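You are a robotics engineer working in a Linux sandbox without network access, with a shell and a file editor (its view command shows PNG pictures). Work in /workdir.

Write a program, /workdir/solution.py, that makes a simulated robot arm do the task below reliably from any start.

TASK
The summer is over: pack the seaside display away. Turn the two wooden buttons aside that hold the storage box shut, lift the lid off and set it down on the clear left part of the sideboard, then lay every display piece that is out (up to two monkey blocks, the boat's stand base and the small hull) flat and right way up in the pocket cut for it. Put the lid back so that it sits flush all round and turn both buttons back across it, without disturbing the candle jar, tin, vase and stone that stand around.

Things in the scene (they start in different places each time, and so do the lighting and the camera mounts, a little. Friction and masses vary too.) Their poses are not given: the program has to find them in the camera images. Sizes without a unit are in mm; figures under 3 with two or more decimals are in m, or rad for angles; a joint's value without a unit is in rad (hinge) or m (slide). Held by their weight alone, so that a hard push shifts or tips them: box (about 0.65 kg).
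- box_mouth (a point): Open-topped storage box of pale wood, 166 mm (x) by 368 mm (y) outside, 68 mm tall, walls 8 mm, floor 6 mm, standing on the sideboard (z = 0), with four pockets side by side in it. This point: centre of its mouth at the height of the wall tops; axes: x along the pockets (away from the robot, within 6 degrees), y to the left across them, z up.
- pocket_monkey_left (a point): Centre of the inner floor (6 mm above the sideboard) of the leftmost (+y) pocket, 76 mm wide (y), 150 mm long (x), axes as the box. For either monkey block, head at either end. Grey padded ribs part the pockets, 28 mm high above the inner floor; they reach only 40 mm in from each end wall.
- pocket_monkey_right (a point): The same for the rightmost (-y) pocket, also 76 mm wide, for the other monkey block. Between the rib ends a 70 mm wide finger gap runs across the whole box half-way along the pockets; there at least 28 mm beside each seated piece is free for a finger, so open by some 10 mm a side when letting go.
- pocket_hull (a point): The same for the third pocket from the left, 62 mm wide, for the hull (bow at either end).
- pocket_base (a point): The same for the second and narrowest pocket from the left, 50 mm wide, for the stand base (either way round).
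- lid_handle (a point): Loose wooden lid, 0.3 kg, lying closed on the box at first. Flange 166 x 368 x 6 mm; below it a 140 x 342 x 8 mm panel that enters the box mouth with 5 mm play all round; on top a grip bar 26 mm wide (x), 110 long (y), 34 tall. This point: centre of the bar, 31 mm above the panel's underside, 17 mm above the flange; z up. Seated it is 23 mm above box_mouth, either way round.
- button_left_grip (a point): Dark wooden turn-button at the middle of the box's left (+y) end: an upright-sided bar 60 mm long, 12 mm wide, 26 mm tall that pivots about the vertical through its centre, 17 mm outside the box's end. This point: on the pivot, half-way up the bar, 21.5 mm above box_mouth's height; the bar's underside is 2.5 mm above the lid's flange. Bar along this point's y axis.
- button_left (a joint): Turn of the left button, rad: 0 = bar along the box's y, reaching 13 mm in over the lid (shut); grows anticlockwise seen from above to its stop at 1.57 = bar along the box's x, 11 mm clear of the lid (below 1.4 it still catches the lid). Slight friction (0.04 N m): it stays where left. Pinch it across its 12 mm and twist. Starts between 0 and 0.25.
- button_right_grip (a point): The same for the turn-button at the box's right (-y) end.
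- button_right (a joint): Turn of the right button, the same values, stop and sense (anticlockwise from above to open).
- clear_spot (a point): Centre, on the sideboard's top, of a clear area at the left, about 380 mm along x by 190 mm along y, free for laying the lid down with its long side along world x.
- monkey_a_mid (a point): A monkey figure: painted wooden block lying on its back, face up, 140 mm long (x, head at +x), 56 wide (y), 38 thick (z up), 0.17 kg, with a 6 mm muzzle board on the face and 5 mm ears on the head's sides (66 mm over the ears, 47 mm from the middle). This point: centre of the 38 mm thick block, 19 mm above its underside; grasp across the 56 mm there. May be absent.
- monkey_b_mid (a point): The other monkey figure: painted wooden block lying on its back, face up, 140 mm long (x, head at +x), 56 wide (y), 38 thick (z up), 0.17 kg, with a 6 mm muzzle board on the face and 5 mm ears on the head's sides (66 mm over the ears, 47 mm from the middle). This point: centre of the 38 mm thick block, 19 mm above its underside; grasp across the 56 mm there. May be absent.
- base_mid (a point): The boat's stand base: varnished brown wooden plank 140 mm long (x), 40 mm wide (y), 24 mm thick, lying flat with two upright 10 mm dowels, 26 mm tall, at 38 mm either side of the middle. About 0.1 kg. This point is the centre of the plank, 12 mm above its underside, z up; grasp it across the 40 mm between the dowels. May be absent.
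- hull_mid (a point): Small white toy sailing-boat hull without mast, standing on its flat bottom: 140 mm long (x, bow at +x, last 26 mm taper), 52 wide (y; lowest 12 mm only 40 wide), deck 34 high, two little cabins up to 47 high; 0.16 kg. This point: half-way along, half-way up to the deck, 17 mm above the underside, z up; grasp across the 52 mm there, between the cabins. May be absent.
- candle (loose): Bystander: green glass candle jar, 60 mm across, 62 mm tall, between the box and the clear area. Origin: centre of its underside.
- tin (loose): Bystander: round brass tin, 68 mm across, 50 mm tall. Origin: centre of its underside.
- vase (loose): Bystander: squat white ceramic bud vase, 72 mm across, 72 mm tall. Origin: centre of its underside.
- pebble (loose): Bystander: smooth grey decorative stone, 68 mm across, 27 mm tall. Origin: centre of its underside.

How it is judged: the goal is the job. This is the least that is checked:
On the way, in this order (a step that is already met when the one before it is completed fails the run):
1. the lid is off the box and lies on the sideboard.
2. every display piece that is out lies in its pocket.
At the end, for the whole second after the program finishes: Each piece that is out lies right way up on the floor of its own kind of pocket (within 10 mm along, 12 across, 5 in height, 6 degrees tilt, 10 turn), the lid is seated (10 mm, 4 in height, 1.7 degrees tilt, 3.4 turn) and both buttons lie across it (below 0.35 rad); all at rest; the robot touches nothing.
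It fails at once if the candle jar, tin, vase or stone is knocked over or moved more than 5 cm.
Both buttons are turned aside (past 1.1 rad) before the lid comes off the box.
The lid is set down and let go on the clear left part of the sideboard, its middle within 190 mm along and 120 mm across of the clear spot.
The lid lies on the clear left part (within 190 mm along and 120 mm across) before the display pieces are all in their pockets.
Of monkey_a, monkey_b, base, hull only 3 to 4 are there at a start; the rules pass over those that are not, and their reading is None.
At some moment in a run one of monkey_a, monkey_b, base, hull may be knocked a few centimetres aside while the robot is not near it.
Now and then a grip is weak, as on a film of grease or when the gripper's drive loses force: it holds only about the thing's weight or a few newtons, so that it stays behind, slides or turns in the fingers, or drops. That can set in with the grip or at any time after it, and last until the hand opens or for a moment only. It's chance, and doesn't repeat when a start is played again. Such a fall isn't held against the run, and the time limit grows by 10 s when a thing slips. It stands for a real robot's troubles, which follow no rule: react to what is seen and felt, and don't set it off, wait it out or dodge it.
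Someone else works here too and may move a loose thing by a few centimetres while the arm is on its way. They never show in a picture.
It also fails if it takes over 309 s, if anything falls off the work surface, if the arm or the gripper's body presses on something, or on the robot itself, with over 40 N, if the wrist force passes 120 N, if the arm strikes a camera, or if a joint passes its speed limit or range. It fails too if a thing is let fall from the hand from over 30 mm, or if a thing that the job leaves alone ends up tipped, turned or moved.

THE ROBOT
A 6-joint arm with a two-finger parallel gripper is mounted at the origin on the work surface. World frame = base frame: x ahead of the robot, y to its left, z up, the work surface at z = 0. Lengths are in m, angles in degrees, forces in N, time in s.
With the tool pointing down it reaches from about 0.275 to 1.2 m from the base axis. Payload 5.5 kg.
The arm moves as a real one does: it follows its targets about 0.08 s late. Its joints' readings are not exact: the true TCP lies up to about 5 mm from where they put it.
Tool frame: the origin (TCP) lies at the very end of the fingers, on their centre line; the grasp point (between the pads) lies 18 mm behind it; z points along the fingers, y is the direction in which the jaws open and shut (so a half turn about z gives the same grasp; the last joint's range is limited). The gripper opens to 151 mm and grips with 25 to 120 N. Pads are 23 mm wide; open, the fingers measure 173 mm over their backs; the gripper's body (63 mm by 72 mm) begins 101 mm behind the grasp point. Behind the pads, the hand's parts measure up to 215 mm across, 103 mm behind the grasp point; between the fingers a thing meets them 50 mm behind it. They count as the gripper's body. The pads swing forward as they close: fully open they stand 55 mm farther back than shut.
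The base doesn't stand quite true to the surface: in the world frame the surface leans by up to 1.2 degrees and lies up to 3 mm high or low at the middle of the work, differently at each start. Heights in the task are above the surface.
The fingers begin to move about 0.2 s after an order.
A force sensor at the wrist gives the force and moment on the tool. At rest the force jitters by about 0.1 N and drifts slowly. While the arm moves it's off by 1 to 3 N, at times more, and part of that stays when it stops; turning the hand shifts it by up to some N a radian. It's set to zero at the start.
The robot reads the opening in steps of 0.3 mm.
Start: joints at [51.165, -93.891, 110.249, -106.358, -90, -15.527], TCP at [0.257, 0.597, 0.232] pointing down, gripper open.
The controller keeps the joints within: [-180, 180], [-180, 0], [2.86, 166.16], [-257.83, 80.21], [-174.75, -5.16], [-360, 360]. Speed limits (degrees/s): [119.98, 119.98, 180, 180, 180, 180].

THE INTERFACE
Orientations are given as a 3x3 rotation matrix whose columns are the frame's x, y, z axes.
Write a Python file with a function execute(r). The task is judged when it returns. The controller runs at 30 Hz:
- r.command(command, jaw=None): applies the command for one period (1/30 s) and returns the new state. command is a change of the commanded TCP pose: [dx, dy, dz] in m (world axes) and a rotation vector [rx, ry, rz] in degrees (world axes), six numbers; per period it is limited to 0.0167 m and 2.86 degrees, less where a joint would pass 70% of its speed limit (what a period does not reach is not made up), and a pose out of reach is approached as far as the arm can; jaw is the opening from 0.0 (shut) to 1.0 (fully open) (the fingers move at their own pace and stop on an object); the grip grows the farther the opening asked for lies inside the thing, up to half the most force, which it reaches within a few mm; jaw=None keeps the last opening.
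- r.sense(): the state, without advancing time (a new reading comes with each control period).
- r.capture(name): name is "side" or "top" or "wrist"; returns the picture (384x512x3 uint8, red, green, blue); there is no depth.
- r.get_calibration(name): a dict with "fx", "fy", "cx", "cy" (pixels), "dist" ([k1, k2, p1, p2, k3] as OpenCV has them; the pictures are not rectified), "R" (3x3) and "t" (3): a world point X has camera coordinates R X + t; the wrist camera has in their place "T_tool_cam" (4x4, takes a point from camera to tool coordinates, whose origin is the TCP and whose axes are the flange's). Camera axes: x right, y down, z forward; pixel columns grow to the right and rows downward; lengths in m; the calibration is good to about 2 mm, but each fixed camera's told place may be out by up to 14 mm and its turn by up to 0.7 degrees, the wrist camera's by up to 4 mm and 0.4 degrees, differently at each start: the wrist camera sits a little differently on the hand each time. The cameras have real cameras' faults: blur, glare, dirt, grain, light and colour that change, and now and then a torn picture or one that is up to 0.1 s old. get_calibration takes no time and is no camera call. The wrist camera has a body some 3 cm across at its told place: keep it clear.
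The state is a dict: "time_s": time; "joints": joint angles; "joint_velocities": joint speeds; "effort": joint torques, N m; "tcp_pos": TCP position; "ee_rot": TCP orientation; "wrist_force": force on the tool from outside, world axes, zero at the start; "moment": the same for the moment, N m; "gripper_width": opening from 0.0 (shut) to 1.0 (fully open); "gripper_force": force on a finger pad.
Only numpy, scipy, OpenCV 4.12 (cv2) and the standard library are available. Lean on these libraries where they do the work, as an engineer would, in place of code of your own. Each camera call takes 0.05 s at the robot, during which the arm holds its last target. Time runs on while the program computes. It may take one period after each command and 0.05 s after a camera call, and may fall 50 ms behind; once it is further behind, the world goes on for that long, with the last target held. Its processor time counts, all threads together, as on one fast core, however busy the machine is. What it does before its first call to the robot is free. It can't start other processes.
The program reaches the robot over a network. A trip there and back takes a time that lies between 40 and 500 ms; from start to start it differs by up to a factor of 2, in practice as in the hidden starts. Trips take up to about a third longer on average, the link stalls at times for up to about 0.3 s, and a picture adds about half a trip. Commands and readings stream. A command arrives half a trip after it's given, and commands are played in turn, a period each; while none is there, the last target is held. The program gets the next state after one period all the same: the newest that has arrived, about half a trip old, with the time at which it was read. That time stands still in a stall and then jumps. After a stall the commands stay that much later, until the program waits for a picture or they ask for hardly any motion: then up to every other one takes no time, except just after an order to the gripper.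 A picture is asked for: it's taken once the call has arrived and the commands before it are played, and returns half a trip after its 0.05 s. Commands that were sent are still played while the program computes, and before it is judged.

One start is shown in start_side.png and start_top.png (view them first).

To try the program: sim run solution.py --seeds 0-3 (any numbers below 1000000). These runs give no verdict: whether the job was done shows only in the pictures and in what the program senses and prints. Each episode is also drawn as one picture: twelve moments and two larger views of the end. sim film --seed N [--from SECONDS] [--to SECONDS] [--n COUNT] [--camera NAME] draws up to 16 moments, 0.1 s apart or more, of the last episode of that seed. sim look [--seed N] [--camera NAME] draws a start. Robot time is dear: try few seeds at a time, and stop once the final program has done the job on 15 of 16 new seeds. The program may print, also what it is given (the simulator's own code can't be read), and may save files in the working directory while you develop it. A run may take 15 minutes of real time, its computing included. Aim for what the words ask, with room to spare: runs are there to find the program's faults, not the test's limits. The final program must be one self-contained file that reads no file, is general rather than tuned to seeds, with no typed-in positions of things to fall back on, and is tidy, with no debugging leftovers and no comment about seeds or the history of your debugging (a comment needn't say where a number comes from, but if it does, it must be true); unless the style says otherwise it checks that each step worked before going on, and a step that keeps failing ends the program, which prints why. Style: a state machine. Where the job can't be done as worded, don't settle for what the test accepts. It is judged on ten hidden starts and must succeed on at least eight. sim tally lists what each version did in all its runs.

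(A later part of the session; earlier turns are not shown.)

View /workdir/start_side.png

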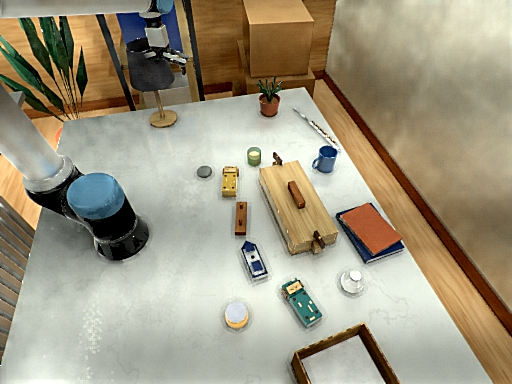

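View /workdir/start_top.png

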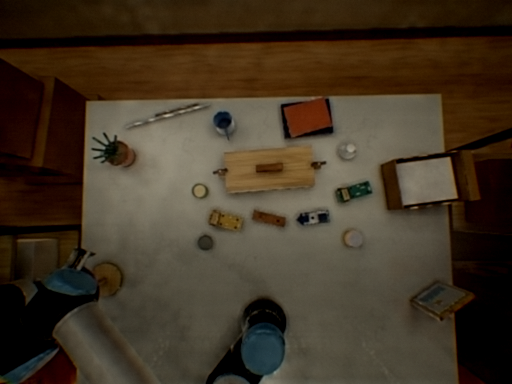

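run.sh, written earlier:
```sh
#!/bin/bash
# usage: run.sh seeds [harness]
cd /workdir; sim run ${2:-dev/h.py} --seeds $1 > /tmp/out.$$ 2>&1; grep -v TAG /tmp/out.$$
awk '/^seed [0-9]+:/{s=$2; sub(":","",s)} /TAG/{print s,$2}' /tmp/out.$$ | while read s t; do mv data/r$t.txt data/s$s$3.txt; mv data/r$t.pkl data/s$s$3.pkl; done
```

```bash
cd /workdir; wc -l solution.py; sed -n 1,480p solution.py
```

```bash
cd /workdir; sed -n 480,1000p solution.py
```

```bash
cd /workdir; cat dev/h.py dev/run.sh dev/ed.py dev/side.py; sim tally
```

```text
1301 solution.py
"""Pack the seaside display into its box.

Things are found by fitting edge models of their shapes to camera pictures.  The wrist
camera's mount and the lean of the sideboard are first calibrated on the closed box; from
then on every pose is a 4x4 matrix in a table frame whose z = 0 is the sideboard's top.
The job is a state machine (class Job) in which each step is checked by sight or by feel.
Lengths are in m and angles in rad, except that shapes are drawn in mm.
"""
from collections import Counter, namedtuple
from copy import copy
from itertools import product

import cv2
import numpy as np
from numpy.linalg import inv, norm
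from scipy.optimize import least_squares
from scipy.spatial.transform import Rotation

MM = 1e-3
DEG = np.pi / 180
PERIOD = 1 / 30

FULL_OPENING = 151 * MM
FINGER_LINK = 80 * MM
TRAVEL_HEIGHT = 135 * MM        # of the TCP, empty-handed
CARRY_HEIGHT = 112 * MM         # of a carried thing's underside: clears the buttons
RIM_HEIGHT = 68 * MM
FLOOR_HEIGHT = 6 * MM
SEAT_HEIGHT = 60 * MM           # of the seated lid's underside
PIVOT_Y = 201 * MM
EASY_HEADING = -55 * DEG        # the hand works within half a turn of this
BUTTON_OPEN, BUTTON_SHUT = 1.53, 0.04
GOOD_FIT = 0.45                 # share of a shape's visible edges that a picture must show
SURE_FIT = 0.68                 # ... and the share that needs no second opinion
FLAT = 3 * DEG                  # a thing tilted less than this counts as lying flat
OFF_CENTRE = 20 * MM            # a grip farther from the middle does not fit between the ribs
MAX_SETBACKS = 5                # per state and thing


# ------------------------------------------------------------------ poses

DOWN = np.diag([1.0, -1.0, -1.0, 1.0])


def twist(v):
    """Pose from a translation and a rotation vector."""
    T = np.eye(4)
    T[:3, :3] = cv2.Rodrigues(np.array(v[3:], float))[0]
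    T[:3, 3] = v[:3]
    return T


def pose(x=0.0, y=0.0, z=0.0, yaw=0.0):
    return twist([x, y, z, 0, 0, yaw])


def apply(T, points):
    return points @ T[:3, :3].T + T[:3, 3]


def rotvec(R):
    return Rotation.from_matrix(R[:3, :3]).as_rotvec()


def heading(T):
    return np.arctan2(T[1, 0], T[0, 0])


def tilt(T):
    return np.arccos(np.clip(T[2, 2], -1, 1))


def roll(T):
    return np.arctan2(T[2, 1], T[2, 2])


def wrap(angle, period=2 * np.pi, around=0.0):
    return (angle - around + period / 2) % period - period / 2 + around


def raised(T, dz):
    return pose(z=dz) @ T


def at_height(T, z):
    return raised(T, z - T[2, 3])


def upright(T, z):
    return pose(T[0, 3], T[1, 3], z, heading(T))


def distance(A, B):
    return norm(A[:3, 3] - B[:3, 3])


def retraction(opening):
    """How far the fingertips stand behind the TCP at this opening."""
    return FINGER_LINK - np.sqrt(FINGER_LINK ** 2 - (opening / 2) ** 2)


# ------------------------------------------------------------------ shapes

DARK, BRIGHT = 1, -1            # an outline's inside, compared with its outside


class Shape:
    """Edge points to look for in pictures, and blocks that hide or obstruct."""

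    def __init__(self, level, paint=(), hues=None, symmetric=True, tolerance=1.0):
        self.level = level * MM                 # height of the main outline
        self.yaws = np.arange(0, 180 if symmetric else 360, 6) * DEG    # that look different
        self.tolerance = tolerance              # how closely it follows the real edges, pixels
        self.paint = np.array(list(paint)).reshape(-1, 3) * MM
        self.hues = hues                        # range of the hue at the paint points, degrees
        self.points, self.tangents = np.zeros((0, 3)), np.zeros((0, 3))
        self.weights, self.shades = np.zeros(0), np.zeros(0)
        self.faces = np.zeros((0, 2, 3))        # normals of two faces of one colour that meet there
        self.solids = np.zeros((0, 2, 3))

    @property
    def top(self):
        return self.solids[:, 1, 2].max()

    @property
    def grip_top(self):
        """Height of the top at the middle, where the fingers go."""
        return self.solids[(self.solids[:, 0, 0] < 0) & (self.solids[:, 1, 0] > 0), 1, 2].max()

    def edge(self, a, b, weight=1.0, shade=0, faces=np.zeros((2, 3)), step=4.0):
        a, b = np.array(a, float), np.array(b, float)
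        n = max(1, round(norm(b - a) / step))
        self.points = np.vstack([self.points, (a + np.outer(np.arange(n) + 0.5, b - a) / n) * MM])
        self.tangents = np.vstack([self.tangents, [(b - a) / norm(b - a)] * n])
        self.faces = np.vstack([self.faces, [faces] * n])
        self.weights = np.r_[self.weights, weight * np.ones(n)]
        self.shades = np.r_[self.shades, shade * np.ones(n)]

    def outline(self, corners, z, brink=0, **style):
        """Anticlockwise polygon; `brink` is 1 for the top of a block and -1 for its underside."""
        corners = np.array([(x, y, z) for x, y in corners], float)
        for a, b in zip(corners, np.roll(corners, -1, axis=0)):
            outward = np.cross(b - a, [0, 0, 1]) / norm(b - a)
            self.edge(a, b, faces=[[0, 0, brink], outward], **style)

    def rectangle(self, x0, x1, y0, y1, z, **style):
        self.outline([(x0, y0), (x1, y0), (x1, y1), (x0, y1)], z, **style)

    def disc(self, x, y, radius, z, corners=8, **style):
        turn = np.arange(corners) * 2 * np.pi / corners
        radius /= np.cos(np.pi / corners)
        self.outline(zip(x + radius * np.cos(turn), y + radius * np.sin(turn)), z, **style)

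    def solid(self, x0, x1, y0, y1, z0, z1):
        corners = np.sort([[x0, y0, z0], [x1, y1, z1]], axis=0) * MM
        self.solids = np.concatenate([self.solids, [corners]])

    def block(self, x0, x1, y0, y1, z0, z1, foot=0.5, step=4.0):
        self.solid(x0, x1, y0, y1, z0, z1)
        self.rectangle(x0, x1, y0, y1, z1, brink=1, step=step)
        self.rectangle(x0, x1, y0, y1, z0, brink=-1, weight=foot, step=step)
        for (x, nx), (y, ny) in product(((x0, -1), (x1, 1)), ((y0, -1), (y1, 1))):
            self.edge((x, y, z0), (x, y, z1), foot, faces=[[nx, 0, 0], [0, ny, 0]], step=2 * step)

    def rolled(self, T, level):
        """This shape after the quarter turn T, which brings its main outline to `level`."""
        shape, R = copy(self), T[:3, :3].T
        shape.level = level
        shape.points, shape.solids = apply(T, self.points), np.sort(apply(T, self.solids), axis=1)
        shape.tangents, shape.faces = self.tangents @ R, self.faces @ R
        shape.paint = self.paint * [1, 0.4, 0] + [0, 0, level]
        shape.yaws = np.arange(0, 360, 6) * DEG
        return shape

    def hides(self, T, eye, points):
        """Which points this shape, at pose T, hides from the eye."""
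        back = inv(T)
        eye = apply(back, eye)
        rays = (apply(back, points) - eye)[:, None] + 1e-12
        a = (self.solids[:, 0] + 0.2 * MM - eye) / rays
        b = (self.solids[:, 1] - 0.2 * MM - eye) / rays
        enter, leave = np.minimum(a, b).max(2), np.maximum(a, b).min(2)
        return ((enter < leave) & (enter < 1) & (leave > 0)).any(1)

    def clearance(self, T, points):
        """Least distance between the points and this shape at pose T, negative inside it."""
        local = apply(inv(T), points)[:, None]
        outside = np.maximum(self.solids[:, 0] - local, local - self.solids[:, 1])
        return (norm(np.maximum(outside, 0), axis=2) + np.minimum(outside.max(2), 0)).min()


def monkey_shape(hues):
    shape = Shape(38, product((-44, -32, -8, 2, 20), (-19, -1, 5, 21), [38]), hues, False)
    shape.block(-69.5, 69.5, -27.6, 27.6, 0, 37.5, foot=0.25, step=5)
    shape.solid(34, 60, -33, 33, 8, 30)
    shape.solid(30, 54, -23, 23, 38, 44)
    shape.rectangle(30, 54, -23, 23, 44, brink=1)
    for side in (-1, 1):
        shape.disc(12, side * 18, 4.8, 38.3, weight=1.5, shade=DARK)
        shape.disc(-52, side * 17, 4.8, 38.3, weight=1.5, shade=DARK)
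    for patch in ((-17.2, -2.3, 9.2, 14.8), (-46.2, -23.8, -10.2, -5.8),
                  (-24.7, -15, -23.3, -16.8), (-65.3, -58.6, -4.2, 12.2)):
        shape.rectangle(*patch, 38.3, weight=0.7, shade=BRIGHT)
    return shape


def hull_shape():
    shape = Shape(35, product((-52, -40, -28, 24, 36, 50), (-8, 0, 8), [46]), (195, 290), False)
    shape.outline([(-70, -26), (44, -26), (70, 0), (44, 26), (-70, 26)], 34.7)
    shape.disc(0, 0, 5.8, 36, weight=3, shade=DARK)
    shape.solid(-70, 44, -26, 26, 12, 34)
    shape.solid(-70, 44, -20, 20, 0, 12)
    shape.solid(44, 60, -10, 10, 0, 34)
    for side in (-1, 1):
        shape.edge((-70, side * 26, 12), (44, side * 26, 12), 0.2, step=6)
        shape.edge((-70, side * 26, 12), (-70, side * 26, 34), 0.2)
        shape.edge((-70, side * 20, 0), (44, side * 20, 0), 0.2, step=6)
    for x0, x1 in ((-57, -22), (18, 44)):
        shape.rectangle(x0, x1, -14.8, 14.8, 47, shade=DARK)
        shape.solid(x0, x1, -14.8, 14.8, 34, 47)
    return shape


def base_shape():
    shape = Shape(24, product((-60, -20, -10, 0, 10, 20, 60), (-10, 0, 10), [24]), (-25, 36))
    shape.block(-69.7, 69.7, -19.8, 19.8, 0, 24, foot=0.7, step=3)
    shape.weights[np.abs(shape.tangents[:, 0]) < 0.5] *= 2    # the short ends count as much
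    for x in (-38, 38):
        shape.disc(x, 0, 5, 50, weight=1.5)
        for side in (-5, 5):
            shape.edge((x + side, 0, 28), (x + side, 0, 50), 0.7, step=6)
        shape.solid(x - 4, x + 4, -4, 4, 24, 50)
    return shape


def lid_shape():
    """The lid with x along its grip bar."""
    shape = Shape(14, product((-150, -100, 100, 150), (-50, 0, 50), [14]), (5, 65))
    shape.block(-184, 184, -83, 83, 8, 14, foot=0.2, step=6)
    shape.block(-55, 55, -13, 13, 14, 48, foot=0.4, step=3)
    shape.solid(-171, 171, -70, 70, 0, 8)
    return shape


def box_shape():
    shape = Shape(68)
    shape.rectangle(-83, 83, -184, 184, 68, brink=1, step=6)
    shape.outline([(-75, -176), (-75, 176), (75, 176), (75, -176)], 68, brink=1, step=6)
    shape.rectangle(-75, 75, -176, 176, 6, weight=0.3, step=8)
    shape.solid(-83, 83, -184, 184, 0, 6)
    for side in (-1, 1):
        shape.solid(side * 75, side * 83, -184, 184, 0, 68)
        shape.solid(-83, 83, side * 176, side * 184, 0, 68)
        shape.solid(-17, 17, side * 184, side * 212, 0, 68)
        shape.disc(0, side * 201, 4.3, 103, weight=1.5, shade=BRIGHT)
        for y0, y1 in ((154.5, 176), (64.5, 78.5), (-3, 14.5), (-78.5, -65), (-176, -154.5)):
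            shape.solid(side * 35, side * 75, y0, y1, 6, 34)
    return shape


def button_shape():
    """A turn-button with x along its bar, its origin on the table below the pivot."""
    shape = Shape(102.5)
    shape.block(-30, 30, -6, 6, 76.5, 102.5, foot=0.5, step=2.5)
    shape.disc(0, 0, 4.3, 103, weight=3, shade=BRIGHT)
    return shape


def round_shapes(radius, level, shade, body_radius, height):
    """The circle by which a round bystander is recognised, and its body."""
    ring, body = Shape(level, tolerance=2.0), Shape(height)
    ring.disc(0, 0, radius, level, corners=48, shade=shade)
    for angle in np.arange(10, 90, 14) * DEG:
        x, y = body_radius * np.cos(angle), body_radius * np.sin(angle)
        body.solid(-x, x, -y, y, -height, height)
    return ring, body


def hand_outline(opening):
    """Convex point sets in the tool frame that cover the hand as the wrist camera sees it."""
    y, z = opening / 2 / MM, -retraction(opening) / MM
    parts = [list(product([12], (-45, 45), (-129, -175)))]
    for side in (-1, 1):
        parts.append(list(product((-12, 12), (side * y, side * (y + 11)), (z - 2, z - 40))))
        linkage = [(y + 6, z - 37), (y + 36, z - 39), (y + 42, z - 52), (0.8 * y + 40, -150),
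                   (45, -175), (8, -175), (8, -122)]
        parts.append([(12, side * a, b) for a, b in linkage])
    return [np.array(part) * MM for part in parts]


def hand_points(opening):
    """Points on the outside of the fingers and of the hand's body, in the tool frame."""
    y, z = opening / 2 / MM, -retraction(opening) / MM
    profile = [(0, 0), (5, 0), (11, 0), (11, 10), (11, 20), (11, 30), (13, 40), (21, 50), (31, 60),
               (31, 70), (31, 80), (31, 90)]
    fingers = [(x, side * (y + out), z - back) for x, side, (out, back)
               in product((-12, -6, 0, 6, 12), (-1, 1), profile)]
    return np.array([*fingers, *product((-32, 0, 32), (-55, 55), range(-105, -200, -10))]) * MM


# ------------------------------------------------------------------ vision

Match = namedtuple("Match", "index pixels normals strength weights")
Fit = namedtuple("Fit", "pose score seen")

# Spreads of a pose about its first guess, along and about the thing's own axes.
LYING = np.array([20 * MM, 20 * MM, 4 * MM, 0.3 * DEG, 0.3 * DEG, 10 * DEG])
FIXED_HEIGHT = np.array([20 * MM, 20 * MM, 0.5 * MM, 0.1 * DEG, 0.1 * DEG, 10 * DEG])
LEANING = np.array([10 * MM, 10 * MM, 2 * MM, 1.5 * DEG, 1.5 * DEG, 5 * DEG])
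ASKEW = np.array([20 * MM, 20 * MM, 20 * MM, 10 * DEG, 10 * DEG, 10 * DEG])
HELD = np.array([3 * MM, 1 * MM, 2 * MM, 0.3 * DEG, 0.3 * DEG, 0.5 * DEG])
SLIPPED = np.array([10 * MM, 1 * MM, 6 * MM, 0.3 * DEG, 5 * DEG, 0.5 * DEG])


class View:
    """An undistorted, exposure-normalised picture and the pose of its camera."""

    def __init__(self, picture, calibration, camera):
        c = calibration
        self.camera = camera
        self.focal, self.centre = np.array([c["fx"], c["fy"]]), np.array([c["cx"], c["cy"]])
        K = np.array([[c["fx"], 0, c["cx"]], [0, c["fy"], c["cy"]], [0, 0, 1]])
        rgb = cv2.undistort(picture.astype(np.float32), K, np.array(c["dist"], float))
        coarse = picture[::4, ::4].astype(np.float32)
        rgb -= 0.8 * np.percentile(coarse.max(2), 1)
        sample = rgb[8:220:4, 8:-8:4].reshape(-1, 3)
        rank = np.argsort(sample.min(1))
        white = sample[rank[int(0.8 * len(rank)):int(0.95 * len(rank))]].mean(0) + 0.5
        self.rgb = (np.clip(rgb / white, 0, 1.6) + 0.02) ** 0.6
        self.colours = cv2.blur(self.rgb, (3, 3))
        r, g, b = cv2.split(cv2.GaussianBlur(self.rgb, (0, 0), 0.7))
        self.features = cv2.merge([(r + g + b) / 3, r - g, (r + g) / 2 - b])
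        grain = np.median(norm(np.diff(self.features[:220:4], axis=1), axis=2))
        self.faint = max(0.03, 3 * float(grain))    # edges below this contrast count little
        self.free = np.zeros(picture.shape[:2], np.uint8)
        self.free[4:-4, 4:-4] = 1

    def mask(self, points):
        hull = cv2.convexHull(np.round(self.project(points)).astype(np.int32))
        cv2.fillConvexPoly(self.free, hull, 0)
        cv2.polylines(self.free, [hull], True, 0, 4)

    def project(self, points):
        local = (points - self.camera[:3, 3]) @ self.camera[:3, :3]
        return local[..., :2] / np.maximum(local[..., 2:], 0.01) * self.focal + self.centre

    @staticmethod
    def sample(image, pixels):
        return cv2.remap(image, pixels.astype(np.float32), None, cv2.INTER_LINEAR)

    def shows(self, points, others):
        """Which points are in the picture and hidden by neither the hand nor the others."""
        shown = self.sample(self.free, self.project(points)[None])[0] > 0
        for shape, T in others:
            shown &= ~shape.hides(T, self.camera[:3, 3], points)
        return shown

    def from_above(self, centre, reach, z, cell):
        """Features and validity on a level grid (rows along y), with its x and y values."""
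        xs, ys = (c + np.arange(-round(r / cell), round(r / cell) + 1) * cell
                  for c, r in zip(centre, reach))
        grid = np.dstack([*np.meshgrid(xs, ys), np.full((len(ys), len(xs)), z)])
        pixels = self.project(grid)
        valid = cv2.erode(self.sample(self.free, pixels), np.ones((3, 3)))
        return self.sample(self.features, pixels), valid, xs, ys

    def match(self, shape, T, spread, others=()):
        """The picture's edge within about `spread` pixels of each visible edge point."""
        points = apply(T, shape.points)
        index = np.flatnonzero(self.shows(points, [(shape, T), *others]))
        if not len(index):
            return Match(index, np.zeros((0, 2)), np.zeros((0, 2)), np.zeros(0), np.zeros(0))
        points = points[index]
        pixels = self.project(points)
        along = self.project(points + shape.tangents[index] @ T[:3, :3].T * MM) - pixels
        along /= norm(along, axis=1, keepdims=True) + 1e-9
        normals = along[:, ::-1] * [-1, 1]
        steps = np.arange(-np.ceil(2.5 * spread + 2), np.ceil(2.5 * spread + 2) + 0.1, 0.5)
        across = pixels[:, None] + steps[:, None] * normals[:, None]
        profile = sum(self.sample(self.features, across + k * along[:, None]) for k in (-1, 0, 1))
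        slope = (profile[:, 2:] - profile[:, :-2]) / 3
        contrast = norm(slope, axis=2) * (slope[..., 0] * shape.shades[index, None] >= 0)
        a, b, c = contrast[:, :-2], contrast[:, 1:-1], contrast[:, 2:]
        peak = (b > a) & (b >= c)
        offset = steps[2:-2] + peak * 0.25 * (a - c) / np.minimum(a - 2 * b + c, -1e-9)
        strength = peak * b ** 2 / (b ** 2 + self.faint ** 2) * np.exp(-0.5 * (offset / spread) ** 2)
        best = np.arange(len(index)), strength.argmax(1)
        # Where both of its faces are in view, an edge is only a faint crease.
        eye = apply(inv(T), self.camera[:3, 3]) - shape.points[index]
        crease = (np.einsum("nfk,nk->nf", shape.faces[index], eye) > 0.005).all(1)
        return Match(index, pixels + normals * offset[best][:, None], normals, strength[best],
                     shape.weights[index] * np.where(crease, 0.35 / spread ** 2, 1.0))

    def residuals(self, shape, T, match):
        error = self.project(apply(T, shape.points[match.index])) - match.pixels
        return 0.5 * (error * match.normals).sum(1) * np.sqrt(match.strength * match.weights)

    def has_colour(self, shape, T):
        """Whether the thing would have its own colour there, or be too dark to tell."""
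        if shape.hues is None:
            return True
        points = apply(T, shape.paint)
        points = points[self.shows(points, ())]
        if len(points) < 3:
            return False
        rgb = self.sample(self.colours, self.project(points)[None])
        hue, saturation, value = cv2.cvtColor(rgb, cv2.COLOR_RGB2HSV)[0].T
        low, high = shape.hues
        agrees = (saturation > 0.05) & ((hue - low) % 360 <= high - low)
        return np.mean(agrees | (value < 0.17)) > 0.55


def rate(views, shape, T, others=()):
    """How well the pictures bear a pose out."""
    matches = [view.match(shape, T, shape.tolerance, others) for view in views]
    weight = sum(m.weights.sum() for m in matches)
    score = sum(m.strength @ m.weights for m in matches) / (weight + 10)
    return Fit(T, score, weight / shape.weights.sum())


def fit(views, shape, guess, spread, others=(), capture=4.0, rounds=6):
    """Pull a pose onto the edges that lie within about `capture` pixels of its guess."""
    x = np.zeros(6)
    for width in np.geomspace(capture, 1.0, rounds) * shape.tolerance:
        matches = [view.match(shape, guess @ twist(x * spread), width, others) for view in views]

        def residuals(x):
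            T = guess @ twist(x * spread)
            return np.concatenate([x, *(v.residuals(shape, T, m) for v, m in zip(views, matches))])

        x = least_squares(residuals, x, method="lm", xtol=1e-3, ftol=1e-3).x
    return rate(views, shape, guess @ twist(x * spread), others)


def search(view, shape, centre, reach, yaws, count):
    """The upright poses near `centre` (x, y, z) whose outlines agree best with the picture."""
    level = np.array([centre[0], centre[1], centre[2] + shape.level])
    cell = max(1.5 * MM, 1.2 * norm(level - view.camera[:3, 3]) / view.focal[0])
    near = np.abs(shape.points[:, 2] - shape.level) < 7 * MM
    half = int(norm(shape.points[:, :2], axis=1).max() / cell) + 2
    features, valid, xs, ys = view.from_above(centre[:2], np.add(reach, half * cell), level[2], cell)
    gx, gy = (cv2.Sobel(features, cv2.CV_32F, *order, scale=0.125) for order in ((1, 0), (0, 1)))
    xx, yy, xy = (gx * gx).sum(2), (gy * gy).sum(2), (gx * gy).sum(2)
    field = np.dstack([xx - yy, 2 * xy]) * (valid / (xx + yy + view.faint ** 2))[..., None]
    field = cv2.GaussianBlur(field.astype(np.float32), (0, 0), 1.0)
    scores = []
    for yaw in yaws:
        turn = pose(yaw=yaw)
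        cells = np.round(apply(turn, shape.points[near])[:, :2] / cell).astype(int) + half
        tx, ty, _ = apply(turn, shape.tangents[near]).T
        template = np.zeros((2 * half + 1, 2 * half + 1, 2), np.float32)
        np.add.at(template, (cells[:, 1], cells[:, 0]),
                  np.c_[ty * ty - tx * tx, -2 * tx * ty] * shape.weights[near, None])
        scores.append(cv2.matchTemplate(field, template, cv2.TM_CCORR))
    best, which = np.max(scores, axis=0), np.argmax(scores, axis=0)
    poses = []
    for _ in range(count + 12):
        _, value, _, (i, j) = cv2.minMaxLoc(best)
        T = pose(xs[i + half], ys[j + half], centre[2], yaws[which[j, i]])
        if value > 0 and len(poses) < count and view.has_colour(shape, T):
            poses.append(T)
        cv2.circle(best, (i, j), max(2, half // 4), 0, -1)
    return poses


def best_fit(views, shape, guesses, spread, others=(), least_seen=0.2, capture=3.0):
    """The best convincing fit that the guesses lead to, or None.  The first wins a close call."""
    fits = [fit(views, shape, guess, spread, others, capture) for guess in guesses]
    return max((f for f in fits if f.score > GOOD_FIT and f.seen > least_seen),
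               key=lambda f: f.score + 0.03 * (f is fits[0]), default=None)


def fit_askew(views, shape, guesses, others):
    """Like best_fit, for a thing that may lie steeply tilted and at any height."""
    def ranked(guesses, capture, rounds):
        fits = [fit(views, shape, guess, ASKEW, others, capture, rounds) for guess in guesses]
        return sorted((f for f in fits if f.seen > 0.3), key=lambda f: -f.score)

    middle = pose(z=0.6 * shape.level)
    fits = ranked(guesses, 4.0, 4)
```

```text
    fits = ranked(guesses, 4.0, 4)
    for turns in (product((0, 22, -22, 45, -45), (0, 14, -14, 28, -28), (0, 180)),
                  product((0, 10, -10), (0, 6, -6), [0])):
        if fits and fits[0].score < SURE_FIT:
            fits = fits[:2] + ranked([fits[0].pose @ middle @ twist([0, 0, 0, a * DEG, b * DEG, 0])
                                      @ pose(yaw=c * DEG) @ inv(middle) for a, b, c in turns], 4.0, 4)
        fits = ranked([f.pose for f in fits[:5]], 3.0, 6)
    return fits[0] if fits and fits[0].score > GOOD_FIT else None


def adjust(views, hands, mount, shape, guess):
    """Fit a thing's pose, the camera's mount and the hand's skew to several wrist views."""
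    spread = np.r_[[20 * MM] * 3, 1 * DEG, 1 * DEG, 5 * DEG, 3 * MM, 3 * MM, 2 * MM,
                   [0.3 * DEG] * 3, 0.2 * DEG, 0.2 * DEG]

    def unpack(x):
        x = x * spread
        true_mount, skew = mount @ twist(x[6:12]), twist([0, 0, 0, x[12], x[13], 0])[:3, :3]
        for view, hand in zip(views, hands):
            hand = hand.copy()
            hand[:3, :3] = skew @ hand[:3, :3]
            view.camera = hand @ true_mount
        return guess @ twist(x[:6]), true_mount, skew

    unpack(np.zeros(len(spread)))
    matches = [view.match(shape, fit([view], shape, guess, LYING, capture=8.0).pose, 1.0)
               for view in views]
    x = np.zeros(len(spread))
    for width in (2.0, 1.5, 1.0, 1.0):
        def residuals(x):
            T = unpack(x)[0]
            return np.concatenate([x, *(v.residuals(shape, T, m) for v, m in zip(views, matches))])

        x = least_squares(residuals, x, loss="soft_l1", xtol=1e-4, ftol=1e-4).x
        T = unpack(x)[0]
        matches = [view.match(shape, T, width) for view in views]
    return unpack(x)


def clutter(view, centre, reach, cell):
    """Map of where the table shows colour or sharp edges, or is out of sight."""
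    features, valid, xs, ys = view.from_above(centre, reach, 0.0, cell)
    smooth = cv2.GaussianBlur(features, (0, 0), 1.5)
    colour = smooth[..., 1:] - np.median(smooth[valid > 0][:, 1:], axis=0)
    slope = norm([cv2.Sobel(smooth[..., 0], cv2.CV_32F, *order, scale=0.125)
                  for order in ((1, 0), (0, 1))], axis=0)
    return (norm(colour, axis=2) > 0.09) | (slope > 0.03) | (valid == 0), xs, ys


# ------------------------------------------------------------------ the arm

class Arm:
    """Motion and sensing in the table frame."""

    def __init__(self, robot):
        self.robot = robot
        self.state = robot.sense()
        self.table = np.eye(4)      # the table frame in the base frame
        self.skew = np.eye(3)       # turns the hand's orientation as read into the true one
        self.mount = np.array(robot.get_calibration("wrist")["T_tool_cam"], float)
        self.order = self.reading()
        self.jaw = FULL_OPENING

    def reading(self):
        T = np.eye(4)
        T[:3, :3], T[:3, 3] = self.state["ee_rot"], self.state["tcp_pos"]
        return T

    def to_table(self, T):
        T = T.copy()
        T[:3, :3] = self.skew @ T[:3, :3]
        return inv(self.table) @ T

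    @property
    def pose(self):
        return self.to_table(self.reading())

    @property
    def target(self):
        return self.to_table(self.order)

    @property
    def force(self):
        return np.array(self.state["wrist_force"])

    @property
    def opening(self):
        return self.state["gripper_width"] * FULL_OPENING

    def step(self, target=None):
        """One control period, towards `target` or holding still."""
        order = self.order
        if target is not None:
            order = self.table @ target
            order[:3, :3] = self.skew.T @ order[:3, :3]
        change = np.r_[order[:3, 3] - self.order[:3, 3], rotvec(order @ inv(self.order)) / DEG]
        self.state = self.robot.command(change, self.jaw / FULL_OPENING)
        self.order = order

    def move(self, goal, speed=0.35, acceleration=0.9, watch=None):
        """Straight move.  Stops and returns False as soon as `watch` returns False."""
        start = self.target
        # Headings are counted in one fixed range, so the last joint never winds up.
        spin = wrap(heading(goal) - EASY_HEADING) - wrap(heading(start) - EASY_HEADING)
        lean = rotvec(inv(start) @ pose(yaw=-spin) @ goal)
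        shift = goal[:3, 3] - start[:3, 3]
        angle = abs(spin) + norm(lean)
        cruise = max(norm(shift) / speed, angle / (72 * DEG), 0.01)
        ramp = max(norm(shift) / acceleration, angle / (200 * DEG)) / cruise
        if ramp > cruise:
            cruise = ramp = np.sqrt(ramp * cruise)
        rates = np.convolve(np.ones(int(cruise / PERIOD) + 1), np.hanning(int(ramp / PERIOD) + 4))
        for u in (np.cumsum(rates) / rates.sum())[1:-1]:
            T = pose(yaw=u * spin) @ start @ twist([0, 0, 0, *(u * lean)])
            T[:3, 3] = start[:3, 3] + u * shift
            self.step(T)
            if watch and not watch():
                return False
        return True

    def settle(self):
        """Hold until the readings show the arm at rest where it was sent."""
        calm = 0
        for _ in range(45):
            before = self.state["time_s"]
            self.step()
            still = np.abs(self.state["joint_velocities"]).max() < 0.7
            arrived = (distance(self.reading(), self.order) < 2.5 * MM
                       and norm(rotvec(self.reading() @ inv(self.order))) < 0.5 * DEG)
            calm = calm + (self.state["time_s"] > before) if still and arrived else 0
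            if calm >= 2:
                return
        self.order = self.reading()     # the controller cut some motion short

    def feel(self, goal, limit, speed=0.035, lead=5 * MM):
        """Advance to `goal` without turning; returns False if a force of `limit` stops it.

        The target never runs more than `lead` ahead of the newest reading, which bounds
        the force of a contact however late the readings come.
        """
        self.settle()
        T, rest = self.target, self.force
        sag = self.pose[:3, 3] - T[:3, 3]
        for _ in range(int(3 * distance(T, goal) / speed / PERIOD) + 60):
            if norm(self.force - rest) > limit:
                T[:3, 3] = self.pose[:3, 3] - sag
                self.step(T)
                return False
            left = goal[:3, 3] - T[:3, 3]
            lag = norm(T[:3, 3] + sag - self.pose[:3, 3])
            if norm(left) < 1e-6 and lag < 1 * MM:
                break
            T[:3, 3] += left * min(1.0, np.clip(lead - lag, 0, speed * PERIOD) / (norm(left) + 1e-12))
            self.step(T)
        return distance(T, goal) < 1e-6

    def set_jaw(self, opening):
        """Move the fingers and wait until they have arrived or have stopped on something."""
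        self.jaw = opening
        start, calm = self.state["time_s"], 0
        while calm < 3 and self.state["time_s"] < start + 2.5:
            time, before = self.state["time_s"], self.opening
            self.step()
            done = (abs(self.opening - opening) < 1 * MM or self.state["time_s"] > start + 1.0
                    or (opening < self.opening and self.state["gripper_force"] > 20))
            steady = done and abs(self.opening - before) < 0.4 * MM
            calm = calm + (self.state["time_s"] > time) if steady else 0

    def look(self):
        self.settle()
        picture = self.robot.capture("wrist")
        self.state = self.robot.sense()
        if distance(self.reading(), self.order) > 1.2 * MM:
            self.order = self.reading()
        view = View(picture, self.robot.get_calibration("wrist"), self.pose @ self.mount)
        for part in hand_outline(self.opening):
            view.mask(apply(self.pose, part))
        return view

    def look_fixed(self, name):
        calibration = self.robot.get_calibration(name)
        T = np.eye(4)
        T[:3, :3], T[:3, 3] = calibration["R"], calibration["t"]
        return View(self.robot.capture(name), calibration, inv(T @ self.table))


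# ------------------------------------------------------------------ the job

Grasp = namedtuple("Grasp", "hand opening shift grip")


class Thing:
    """Something to be gripped across its y axis.  Sizes are given in mm."""

    def __init__(self, name, shape, width=0, tip=0, span=(-16, 16), pocket=0):
        self.name, self.shape = name, shape
        self.width = width * MM
        self.tip = tip * MM         # height of the fingertips above its origin when gripped
        self.shifts = [shift * MM for shift in range(-48, 49, 8) if span[0] <= shift <= span[1]]
        self.pocket = pose(0, pocket * MM, FLOOR_HEIGHT)    # in the box's frame
        self.pose = None            # where it was last seen
        self.avoid = []             # shifts along it at which a finger found no room
        self.hemmed_in = False      # whether a neighbour keeps the fingers from its middle
        self.original = self        # for a piece on its side: the piece itself ...
        self.facing = 0             # ... and the sign of the y axis along which its top then faces

    def hand(self, shift=0.0, lift=0.0):
        """The hand's pose in this thing's frame when it is gripped."""
        return pose(shift, 0, self.tip + lift - retraction(self.width)) @ DOWN

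    def on_side(self, facing):
        """This piece lying on its side, as a thing of its own."""
        thickness = self.shape.level
        turn = twist([0, -facing * thickness / 2, self.width / 2, -facing * np.pi / 2, 0, 0])
        side = Thing(self.name + " on its side", self.shape.rolled(turn, self.width),
                     thickness / MM, self.width / MM - 16, (-8, 8))
        side.original, side.facing = self, facing
        if self.name == "hull":
            side.shape.hues = None  # its sides are white
        return side


class Setback(Exception):
    """A step did not work; `then` is the state that deals with it, by default the same one."""

    def __init__(self, why, then=None):
        super().__init__(why)
        self.then = then


class Job:
    """The state machine.  A state is a method that returns the next state, or None at the end.

    find_box, calibrate, turn_button (twice), find_clear_spot, [lid], survey,
    next_piece, [piece], ..., check_packed, [lid], turn_button (twice), check_shut,
    where [thing] is grasp, lift, bring, set_down, check_placed.
    A setback leads back to the same state or to put_back or find_lost.
    """

    def __init__(self, robot):
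        self.box = Thing("box", box_shape())
        self.lid = Thing("lid", lid_shape(), 26, 21)
        self.buttons = [Thing(side + " button", button_shape(), 12, 84) for side in ("right", "left")]
        self.pieces = [Thing("teal monkey", monkey_shape((130, 215)), 56, 12, (-48, 16), 116.5),
                       Thing("stand base", base_shape(), 40, 7, (-48, 48), 39.5),
                       Thing("hull", hull_shape(), 52, 11, (-48, 32), -34),
                       Thing("yellow monkey", monkey_shape((28, 75)), 56, 12, (-48, 16), -116.5)]
        self.round_things = [round_shapes(34, 14, DARK, 35, 27), round_shapes(30.5, 56, 0, 35, 72)]
        self.arm = Arm(robot)
        self.view = None            # the last picture that `see` took
        self.thing = self.box       # what is being worked on
        self.grip = None            # its pose in the tool frame while it is held
        self.picked = None          # where it lay before that
        self.turns = []             # buttons still to be turned, with their angles
        self.after_turns = None
        self.clear_spot = None
        self.places = []            # places on the table from which a piece was easily gripped
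        self.bystanders = []        # shapes and poses of those seen near these places
        self.packed = []
        self.surveys = 0
        self.closing = False        # True once all the pieces are in
        self.setbacks = Counter()

    def run(self):
        state = self.find_box
        while state:
            try:
                state = state()
            except Setback as setback:
                step = f"{state.__name__} ({self.thing.name})"
                print(f"{self.arm.state['time_s']:.0f} s: {step}: {setback}")
                self.setbacks[step] += 1
                if self.setbacks[step] >= MAX_SETBACKS:
                    print(f"Giving up: {step} keeps failing: {setback}")
                    return
                state = setback.then or state
        print(f"Packed {len(self.packed)} pieces and shut the box in {self.arm.state['time_s']:.0f} s.")

    # -------------------------------------------------------------- getting about and seeing

    def others(self, thing):
        """Shapes and poses of everything known except `thing`."""
        return [(other.shape, other.pose) for other in (self.box, self.lid, *self.buttons, *self.pieces)
                if other is not thing.original and other.pose is not None]

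    def travel(self, goal, opening):
        """Take the empty hand to `goal`, over the top of everything unless it is very near."""
        arm = self.arm
        start = arm.target
        near = (norm(goal[:2, 3] - start[:2, 3]) < 12 * MM
                and norm(rotvec(goal @ inv(start))) < 15 * DEG)
        if not near and start[2, 3] < TRAVEL_HEIGHT - 10 * MM:
            arm.move(at_height(start, TRAVEL_HEIGHT))
        arm.jaw = opening
        if not near and goal[2, 3] < TRAVEL_HEIGHT - 10 * MM:
            arm.move(at_height(goal, TRAVEL_HEIGHT))
        arm.move(goal)
        if abs(arm.opening - opening) > 1 * MM:
            arm.set_jaw(opening)

    def stand_over(self, point, height, yaw=0.0):
        """Bring `point` into the part of the wrist picture that the open hand leaves free."""
        back = 75 * MM - 0.15 * (height + 0.16)
        self.travel(pose(point[0], point[1], height, yaw) @ pose(-back) @ DOWN, FULL_OPENING)

    def look_at(self, point, height, yaw=0.0):
        self.stand_over(point, height, yaw)
        return self.arm.look()

    def see(self, locate):
        """Look from where the hand is until `locate(view)` succeeds; a picture may be torn."""
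        for _ in range(2):
            self.view = self.arm.look()
            if locate(self.view):
                return True
        return False

    def locate(self, thing, view, reach=80 * MM, turn=40 * DEG, spread=None):
        """Update a thing's pose from a view, allowing for a push; returns the fit or None."""
        last, usual = thing.pose, LEANING
        if tilt(last) < FLAT:
            last, usual = upright(last, last[2, 3]), LYING
            if thing.original in self.pieces and last[2, 3] < 12 * MM:
                # The surface under a small piece is better known than its distance.
                z = self.box.pose[2, 3] + FLOOR_HEIGHT if self.in_box(thing) else 0.0
                last, usual = at_height(last, z), FIXED_HEIGHT
        guesses = [last, *search(view, thing.shape, last[:3, 3], (reach, reach),
                                 heading(last) + np.linspace(-turn, turn, 21), 2)]
        found = best_fit([view], thing.shape, guesses, usual if spread is None else spread,
                         self.others(thing))
        if found:
            thing.pose = found.pose
        return found

    def locate_box(self, view):
        before = self.box.pose
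        if not self.locate(self.box, view, 50 * MM, 10 * DEG):
            return False
        self.box.pose = upright(self.box.pose, self.box.pose[2, 3])
        for thing in (*self.buttons, *self.packed):
            thing.pose = self.box.pose @ inv(before) @ thing.pose
        return True

    def locate_button(self, button, views):
        guesses = search(views[0], button.shape, button.pose[:3, 3], (35 * MM, 35 * MM),
                         button.shape.yaws, 2)
        found = best_fit(views, button.shape, [button.pose, *guesses], FIXED_HEIGHT)
        if found:
            button.pose = found.pose
        return found

    def locate_box_by_buttons(self, views):
        """Update the closed box's pose from the pivots of its buttons."""
        if not all(self.locate_button(button, views) for button in self.buttons):
            return False
        right, left = (button.pose[:3, 3] for button in self.buttons)
        across = left - right
        self.box.pose = pose(*(left + right) / 2, np.arctan2(-across[0], across[1]))
        return abs(norm(across) - 2 * PIVOT_Y) < 5 * MM

    def neighbours(self, thing, view):
        """Bodies and poses of the round bystanders that the view shows near a thing."""
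        known, found = [(thing.shape, thing.pose), *self.others(thing)], []
        for ring, body in self.round_things:
            for T in search(view, ring, (*thing.pose[:2, 3], 0), (0.12, 0.12), [0], 5):
                middle = apply(T, np.array([[0, 0, 10 * MM]]))
                if min(shape.clearance(P, middle) for shape, P in known + found) > 24 * MM:
                    seen = fit([view], ring, T, FIXED_HEIGHT, known, 1.5)
                    if seen.score > 0.52 and seen.seen > 0.45:
                        found.append((body, seen.pose))
        return found

    def button_angle(self, button):
        return wrap(heading(button.pose) - heading(self.box.pose) - np.pi / 2, np.pi, np.pi / 4)

    def destination(self, thing):
        if thing is not self.lid:
            return self.box.pose @ thing.pocket
        return self.box.pose @ pose(z=SEAT_HEIGHT, yaw=np.pi / 2) if self.closing else self.clear_spot

    def is_at(self, thing, goal):
        """Whether a thing lies at `goal`, either way round."""
        offset = inv(goal) @ thing.pose
        errors = [*np.abs(offset[:3, 3]) / MM, tilt(offset) / DEG, abs(wrap(heading(offset), np.pi)) / DEG]
        if thing is not self.lid:
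            return np.less(errors, (8, 9, 7, 5, 7)).all()
        return np.less(errors, (7, 7, 2.8, 1.5, 2.5) if self.closing else (50, 40, 12, 3, 15)).all()

    def in_box(self, thing):
        return (np.abs(inv(self.box.pose) @ thing.pose)[:2, 3] < (0.083, 0.184)).all()

    # -------------------------------------------------------------- gripping and carrying

    def plan_grasp(self, thing, neighbours=()):
        """The grasp that leaves the fingers enough room and is nearest the thing's middle."""
        # The hand follows only so much of a thing's roll; the closing fingers square up the rest.
        rest = roll(thing.pose) - np.clip(roll(thing.pose), -20 * DEG, 20 * DEG)
        middle = pose(z=thing.shape.level / 2)
        squared = thing.pose @ middle @ twist([0, 0, 0, -rest, 0, 0]) @ inv(middle)
        width = thing.width * np.cos(rest) + thing.shape.level * abs(np.sin(rest))
        turn = pose(yaw=np.pi * (abs(wrap(heading(thing.pose) - EASY_HEADING)) > np.pi / 2))
        others = [(shape, T) for shape, T in (*self.others(thing), *neighbours)
                  if distance(T, thing.pose) < 0.3]

        def merit(option):
            shift, lift, gap = option
            points = apply(squared @ thing.hand(shift, lift), hand_points(width + 2 * gap))
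            room = min([points[:, 2].min(), *(shape.clearance(T, points) for shape, T in others)])
            tried = sum(abs(shift - place) < 12 * MM for place in thing.avoid)
            return min(room, 4 * MM) - 0.04 * abs(shift) - 0.1 * lift + 0.15 * gap - 5 * MM * tried

        lifts = [lift * MM for lift in (0, 6, 12) if thing.tip + lift * MM < thing.shape.grip_top - 10 * MM]
        shift, lift, gap = max(product(thing.shifts, lifts, (13 * MM, 9 * MM, 5 * MM)), key=merit)
        hand = thing.hand(shift, lift) @ turn
        return Grasp(squared @ hand, width + 2 * gap, shift, inv(hand))

    def aim(self):
        """Sight the thing from just above until it lies where expected; returns the grasp."""
        thing = self.thing
        # From a little way back the camera looks straight down on a piece and sees all round it.
        back = (0, 0) if thing is self.lid else (-40 * MM, -10 * MM)
        for _ in range(4):
            before, grasp = thing.pose, self.plan_grasp(thing)
            height = max(thing.shape.top + 25 * MM, 88 * MM - before[2, 3])
            self.travel(grasp.hand @ pose(*(grasp.grip[:3, 3] + [*back, -height])), thing.width + 30 * MM)
            if not self.see(lambda view: self.locate(thing, view)):
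                raise Setback("it is not where it was", self.find_lost)
            if (distance(thing.pose, before) < 15 * MM
                    and abs(wrap(heading(thing.pose) - heading(before), np.pi)) < 8 * DEG):
                near = self.neighbours(thing, self.view)
                self.bystanders += near
                return self.plan_grasp(thing, near)
        raise Setback("cannot get a steady sight of it")

    def holding(self):
        return self.arm.opening > self.thing.width - 8 * MM

    def carry(self, hand):
        """Move with the thing in hand, watching the fingers and the wrist force."""
        arm, rest = self.arm, self.arm.force
        arrived = arm.move(hand, 0.25, 0.5, lambda: self.holding() and norm(arm.force - rest) < 20)
        self.thing.pose = arm.pose @ self.grip
        if not self.holding():
            raise Setback("it fell out of the hand", self.find_lost)
        if not arrived:
            arm.move(raised(arm.pose, 10 * MM))
            raise Setback("it bumped into something")

    def carry_over(self, hand):
        """Carry the thing up and across, to above where the hand's pose would be `hand`."""
        def clear(T):
            return raised(T, max(0.0, CARRY_HEIGHT - (T @ self.grip)[2, 3]))

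        self.carry(clear(self.arm.target))
        self.carry(clear(hand))

    def hand_for(self, goal, height=0.0):
        """The hand's pose that holds the thing `height` above `goal`, the easier way round."""
        hands = [raised(goal, height) @ pose(yaw=turn) @ inv(self.grip) for turn in (0, np.pi)]
        return min(hands, key=lambda hand: abs(wrap(heading(hand) - EASY_HEADING)))

    def locate_held(self, view):
        """Update the grip from a view, believing in a slip only if that fits clearly better."""
        arm, thing = self.arm, self.thing
        if not self.holding():
            raise Setback("it slipped out of the hand", self.find_lost)
        expected = arm.pose @ self.grip

        def attempt(shifts, sinks, pitches, spread, capture):
            guesses = [expected @ twist([x * MM, 0, -z * MM, 0, pitch * DEG, 0])
                       for x, z, pitch in product(shifts, sinks, pitches)]
            return best_fit([view], thing.shape, guesses, spread, (), 0.1, capture)

        fits = [attempt((0, -2, 2), [0], [0], HELD, 1.5), attempt([0], (0, 8), (-5, 5), SLIPPED, 3.0)]
        if max(f.score if f else 0 for f in fits) < 0.58:
            fits.append(attempt((0, -12, 12), (0, 16), (0, -12, 12, -24, 24), SLIPPED, 3.0))
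        found = max(fits, key=lambda f: f.score + 0.06 * (f is fits[0]) if f else 0)
        if found:
            thing.pose, self.grip = found.pose, inv(arm.pose) @ found.pose
        return found

    def check_grip(self, also=lambda view: True):
        """See that the thing sits in the hand well enough to be put in place."""
        if not self.see(lambda view: self.locate_held(view) and also(view)):
            raise Setback("cannot make out how it is held", self.put_back)
        hand = inv(self.grip)
        overlap = self.thing.shape.grip_top - hand[2, 3] - retraction(self.thing.width)
        if abs(hand[0, 3]) > OFF_CENTRE or overlap < 8 * MM or tilt(hand @ DOWN) > 7 * DEG:
            raise Setback("it does not sit squarely in the fingers", self.put_back)

    def let_go(self, gap=9 * MM):
        arm = self.arm
        self.thing.pose, self.grip = arm.pose @ self.grip, None
        arm.set_jaw(self.thing.width + 2 * gap)
        arm.move(arm.target @ pose(z=-70 * MM), 0.2)

    def free_place(self):
        """A nearby place on the table with room to put the held piece down and grip it again."""
        piece, others = self.thing, self.others(self.thing)

        def merit(place):
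            room = min(shape.clearance(T, apply(place, piece.shape.points)) for shape, T in others)
            return min(room, 25 * MM) - 0.02 * distance(place, piece.pose)

        return max(self.places, key=merit, default=upright(self.picked, 0))

    # -------------------------------------------------------------- states: the box

    def find_box(self):
        """Find the closed box with the fixed cameras and confirm it with the wrist camera."""
        self.box.pose = self.buttons[0].pose = self.buttons[1].pose = None
        shape, yaws, fits = self.lid.shape, np.pi / 2 + np.arange(-8, 9, 2) * DEG, []
        for name in ("top", "side"):
            view = self.arm.look_fixed(name)
            guesses = search(view, shape, (0.7, 0, SEAT_HEIGHT), (0.45, 0.6), yaws, 3)
            fits += [fit([view], shape, guess, FIXED_HEIGHT, capture=2.0) for guess in guesses]
        for candidate in sorted(fits, key=lambda f: -f.score)[:3]:
            self.lid.pose = candidate.pose
            if self.locate(self.lid, self.look_at(candidate.pose[:2, 3], 0.30), turn=10 * DEG):
                return self.calibrate
        raise Setback("the box is not to be seen")
```

```text
# development harness: records pictures, states and fits around solution.py
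import sys, pickle, time, numpy as np, types, os, traceback
S=types.ModuleType('S'); exec(compile(open('/workdir/solution.py').read(),'solution.py','exec'),S.__dict__)
np.set_printoptions(precision=1,suppress=True,linewidth=200)
HOOK=None
class R:
    def __init__(s,r): s.r=r; s.shots=[]; s.log=[]; s.cal={n:r.get_calibration(n) for n in ('side','top','wrist')}
    def sense(s): return s.r.sense()
    def get_calibration(s,n): return s.r.get_calibration(n)
    def command(s,c,j=None):
        st=s.r.command(c,j); s.log.append((st,j)); return st
    def capture(s,n):
        im=s.r.capture(n); s.shots.append(dict(name=n,im=im,state=s.r.sense(),fits=[])); return im
def execute(r):
    r=R(r); job=S.Job(r); ev=[]
    names={id(t.shape):t.name for t in (job.box,job.lid,*job.buttons,*job.pieces)}
    def note(*a): ev.append('%6.1f [%d] '%(job.arm.state['time_s'],len(r.shots)-1)+' '.join(str(x) for x in a))
    bf=S.best_fit
    def best_fit(views,shape,guesses,*a,**k):
        f=bf(views,shape,guesses,*a,**k)
        r.shots[-1]['fits'].append((names.get(id(shape),"side"),f and tuple(f)))
        note('    fit',names.get(id(shape),"side"),len(guesses),f and '%.2f seen %.2f'%(f.score,f.seen),f and f.pose[:3,3]*1e3,f and 'yaw %.1f tilt %.1f'%(np.degrees(S.heading(f.pose)),np.degrees(S.tilt(f.pose))))
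        return f
    S.best_fit=best_fit
    fa=S.fit_askew
    def fit_askew(views,shape,guesses,others):
        f=fa(views,shape,guesses,others); r.shots[-1]['fits'].append((names.get(id(shape),'side'),f and tuple(f)))
        note('    askew',names.get(id(shape),'side'),len(guesses),f and '%.2f seen %.2f'%(f.score,f.seen),f and f.pose[:3,3]*1e3,f and S.Rotation.from_matrix(f.pose[:3,:3]).as_euler('ZYX',degrees=True)); return f
    S.fit_askew=fit_askew
    lk=job.arm.look
    def look():
        v=lk(); r.shots[-1].update(cam=v.camera.copy(),hand=job.arm.pose,opening=job.arm.opening,poses={t.name:t.pose for t in (job.box,job.lid,*job.buttons,*job.pieces)},grip=job.grip); return v
    job.arm.look=look
    fl=job.arm.feel
    def feel(goal,*a,**k):
        ok=fl(goal,*a,**k); note('    feel',ok,(job.arm.pose[:3,3]-goal[:3,3])*1e3,job.arm.force); return ok
    job.arm.feel=feel
    ia=job.is_at
    def is_at(t,g):
        o=np.linalg.inv(g)@t.pose; ok=ia(t,g); note('    is_at',t.name,ok,o[:3,3]*1e3,'tilt %.1f yaw %.1f'%(np.degrees(S.tilt(o)),np.degrees(S.wrap(S.heading(o),np.pi)))); return ok
    job.is_at=is_at
    cg=job.check_grip
    def check_grip(**k):
        try: return cg(**k)
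        finally:
            h=np.linalg.inv(job.grip); note('    grip',(h[:3,3]-job.thing.hand()[:3,3])*1e3,'tilt %.1f'%np.degrees(S.tilt(h@S.DOWN)),'w %.1f f %.0f'%(job.arm.opening*1e3,job.arm.state['gripper_force']))
    job.check_grip=check_grip
    for n,f in list(vars(S.Job).items()):
        if n in 'find_box calibrate turn_button find_clear_spot check_shut survey next_piece check_packed grasp lift bring set_down check_placed put_back find_lost tip_upright'.split():
            def mk(n):
                g=getattr(job,n)
                def w():
                    note(n,job.thing.name)
                    try: return g()
                    except S.Setback as e: note('!!!',e); raise
                w.__name__=n; return w
            setattr(job,n,mk(n))
    nb=job.neighbours
    def neighbours(*a):
        f=nb(*a); note('    neighbours',[T[:2,3]*1e3 for _,T in f]); return f
    job.neighbours=neighbours
    am=job.aim
    def aim():
        g=am(); note('    grasp shift %.0f gap %.0f'%(g.shift*1e3,(g.opening-job.thing.width)*500)); return g
    job.aim=aim
    if HOOK: HOOK(S,job,note)
    try: job.run()
    except Exception: traceback.print_exc(file=sys.stdout)
    tag='%d'%(abs(r.cal['top']['t'][0])*1e6)
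    note('mount',(np.linalg.inv(r.cal['wrist']['T_tool_cam'])@job.arm.mount)[:3,3]*1e3,'table',S.rotvec(job.arm.table)/S.DEG,'spot',None if job.clear_spot is None else job.clear_spot[:2,3]*1e3,'cpu %.1f'%time.process_time())
    open('/workdir/data/r%s.txt'%tag,'w').write('\n'.join(ev)+'\n')
    pickle.dump(dict(cal=r.cal,shots=r.shots,log=r.log),open('/workdir/data/r%s.pkl'%tag,'wb'))
    print('TAG',tag)
#!/bin/bash
# usage: run.sh seeds [harness]
cd /workdir; sim run ${2:-dev/h.py} --seeds $1 > /tmp/out.$$ 2>&1; grep -v TAG /tmp/out.$$
awk '/^seed [0-9]+:/{s=$2; sub(":","",s)} /TAG/{print s,$2}' /tmp/out.$$ | while read s t; do mv data/r$t.txt data/s$s$3.txt; mv data/r$t.pkl data/s$s$3.pkl; done
class Ed:
    def __init__(s): s.s=open('/workdir/solution.py').read()
    def rep(s,a,b):
        assert s.s.count(a)==1,(s.s.count(a),a); s.s=s.s.replace(a,b)
    def between(s,a,b,new):
        i=s.s.index(a); j=s.s.index(b,i) if b else len(s.s); s.s=s.s[:i]+new+s.s[j:]
    def save(s): open('/workdir/solution.py','w').write(s.s)
# test harness: topples pieces onto their sides with a sideways release, to exercise the righting
exec(open('/workdir/dev/h.py').read())
def HOOK(S,job,note):
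    done=[]; bring=job.bring
    def b():
        t=job.thing
        if t in job.pieces and t not in done and len(done)<2 and abs(job.picked[1,3]+.15)<.3:
            done.append(t); p=job.picked; arm=job.arm; sg=1 if len(done)==1 else -1
            # grip it by its two ends and pitch the hand through a quarter turn
            arm.feel(S.at_height(arm.target,(p@t.hand())[2,3]),6); job.let_go()
            mid=S.upright(p,0)@S.pose(z=t.shape.level/2); back=S.retraction(.14)
            def hand(a,z): return S.raised(mid,z)@S.twist([0,0,0,a*S.DEG,0,0])@S.pose(yaw=np.pi/2*sg)@S.pose(z=-back-.008)@S.DOWN
            a=40 if (hand(40,0)@S.pose(z=-.1))[0,3]>mid[0,3] else -40
            job.travel(hand(0,.17),.151); arm.move(hand(a,.1)); arm.feel(hand(a,0),6); arm.set_jaw(.12); arm.move(hand(a,.05)); arm.move(hand(-a*.85,.05))
            arm.feel(hand(-a*.85,.012),5); note('TIP',t.name); arm.set_jaw(.151); arm.move(S.raised(arm.target,.12))
            t.pose=p; raise S.Setback('tipped by the test',job.find_lost)
        return bring()
    b.__name__='bring'; job.bring=b
versions 1-1: 1 runs
version 2, dev/p1.py: 1 runs, on seeds 0; peak wrist force 2 N, highest fall 0 mm, largest shift of a thing to be left alone 0 mm
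version 3, dev/p2.py: 4 runs, on seeds 1,5,15,20; peak wrist force 4 N, highest fall 0 mm, largest shift of a thing to be left alone 0 mm
version 4, dev/p3.py: 1 runs, on seeds 0; peak wrist force 23 N, highest fall 0 mm, largest shift of a thing to be left alone 0 mm
version 5, dev/h.py: 1 runs, on seeds 0; peak wrist force 20 N, highest fall 1 mm, largest shift of a thing to be left alone 0 mm
version 6, dev/p4.py: 1 runs, on seeds 0; peak wrist force 0 N, highest fall 0 mm, largest shift of a thing to be left alone 0 mm
version 7, dev/h.py: 4 runs, on seeds 1-4; peak wrist force 36 N, highest fall 2 mm, largest shift of a thing to be left alone 8 mm
version 8, dev/drop.py: 3 runs, on seeds 5-7; peak wrist force 46 N, highest fall 77 mm, largest shift of a thing to be left alone 0 mm
version 9, dev/h.py: 1 runs, on seeds 1; peak wrist force 52 N, highest fall 0 mm, largest shift of a thing to be left alone 0 mm
version 10, dev/h.py: 2 runs, on seeds 1,5; peak wrist force 27 N, highest fall 0 mm, largest shift of a thing to be left alone 0 mm
version 11, dev/side.py: 2 runs, on seeds 8-9; peak wrist force 51 N, highest fall 78 mm, largest shift of a thing to be left alone 0 mm
version 12, dev/lid.py: 2 runs, on seeds 10-11; peak wrist force 23 N, highest fall 20 mm, largest shift of a thing to be left alone 32 mm
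version 13, dev/side.py: 2 runs, on seeds 8-9; peak wrist force 99 N, highest fall 22 mm, largest shift of a thing to be left alone 11 mm
The program as it stands hasn't run.
```

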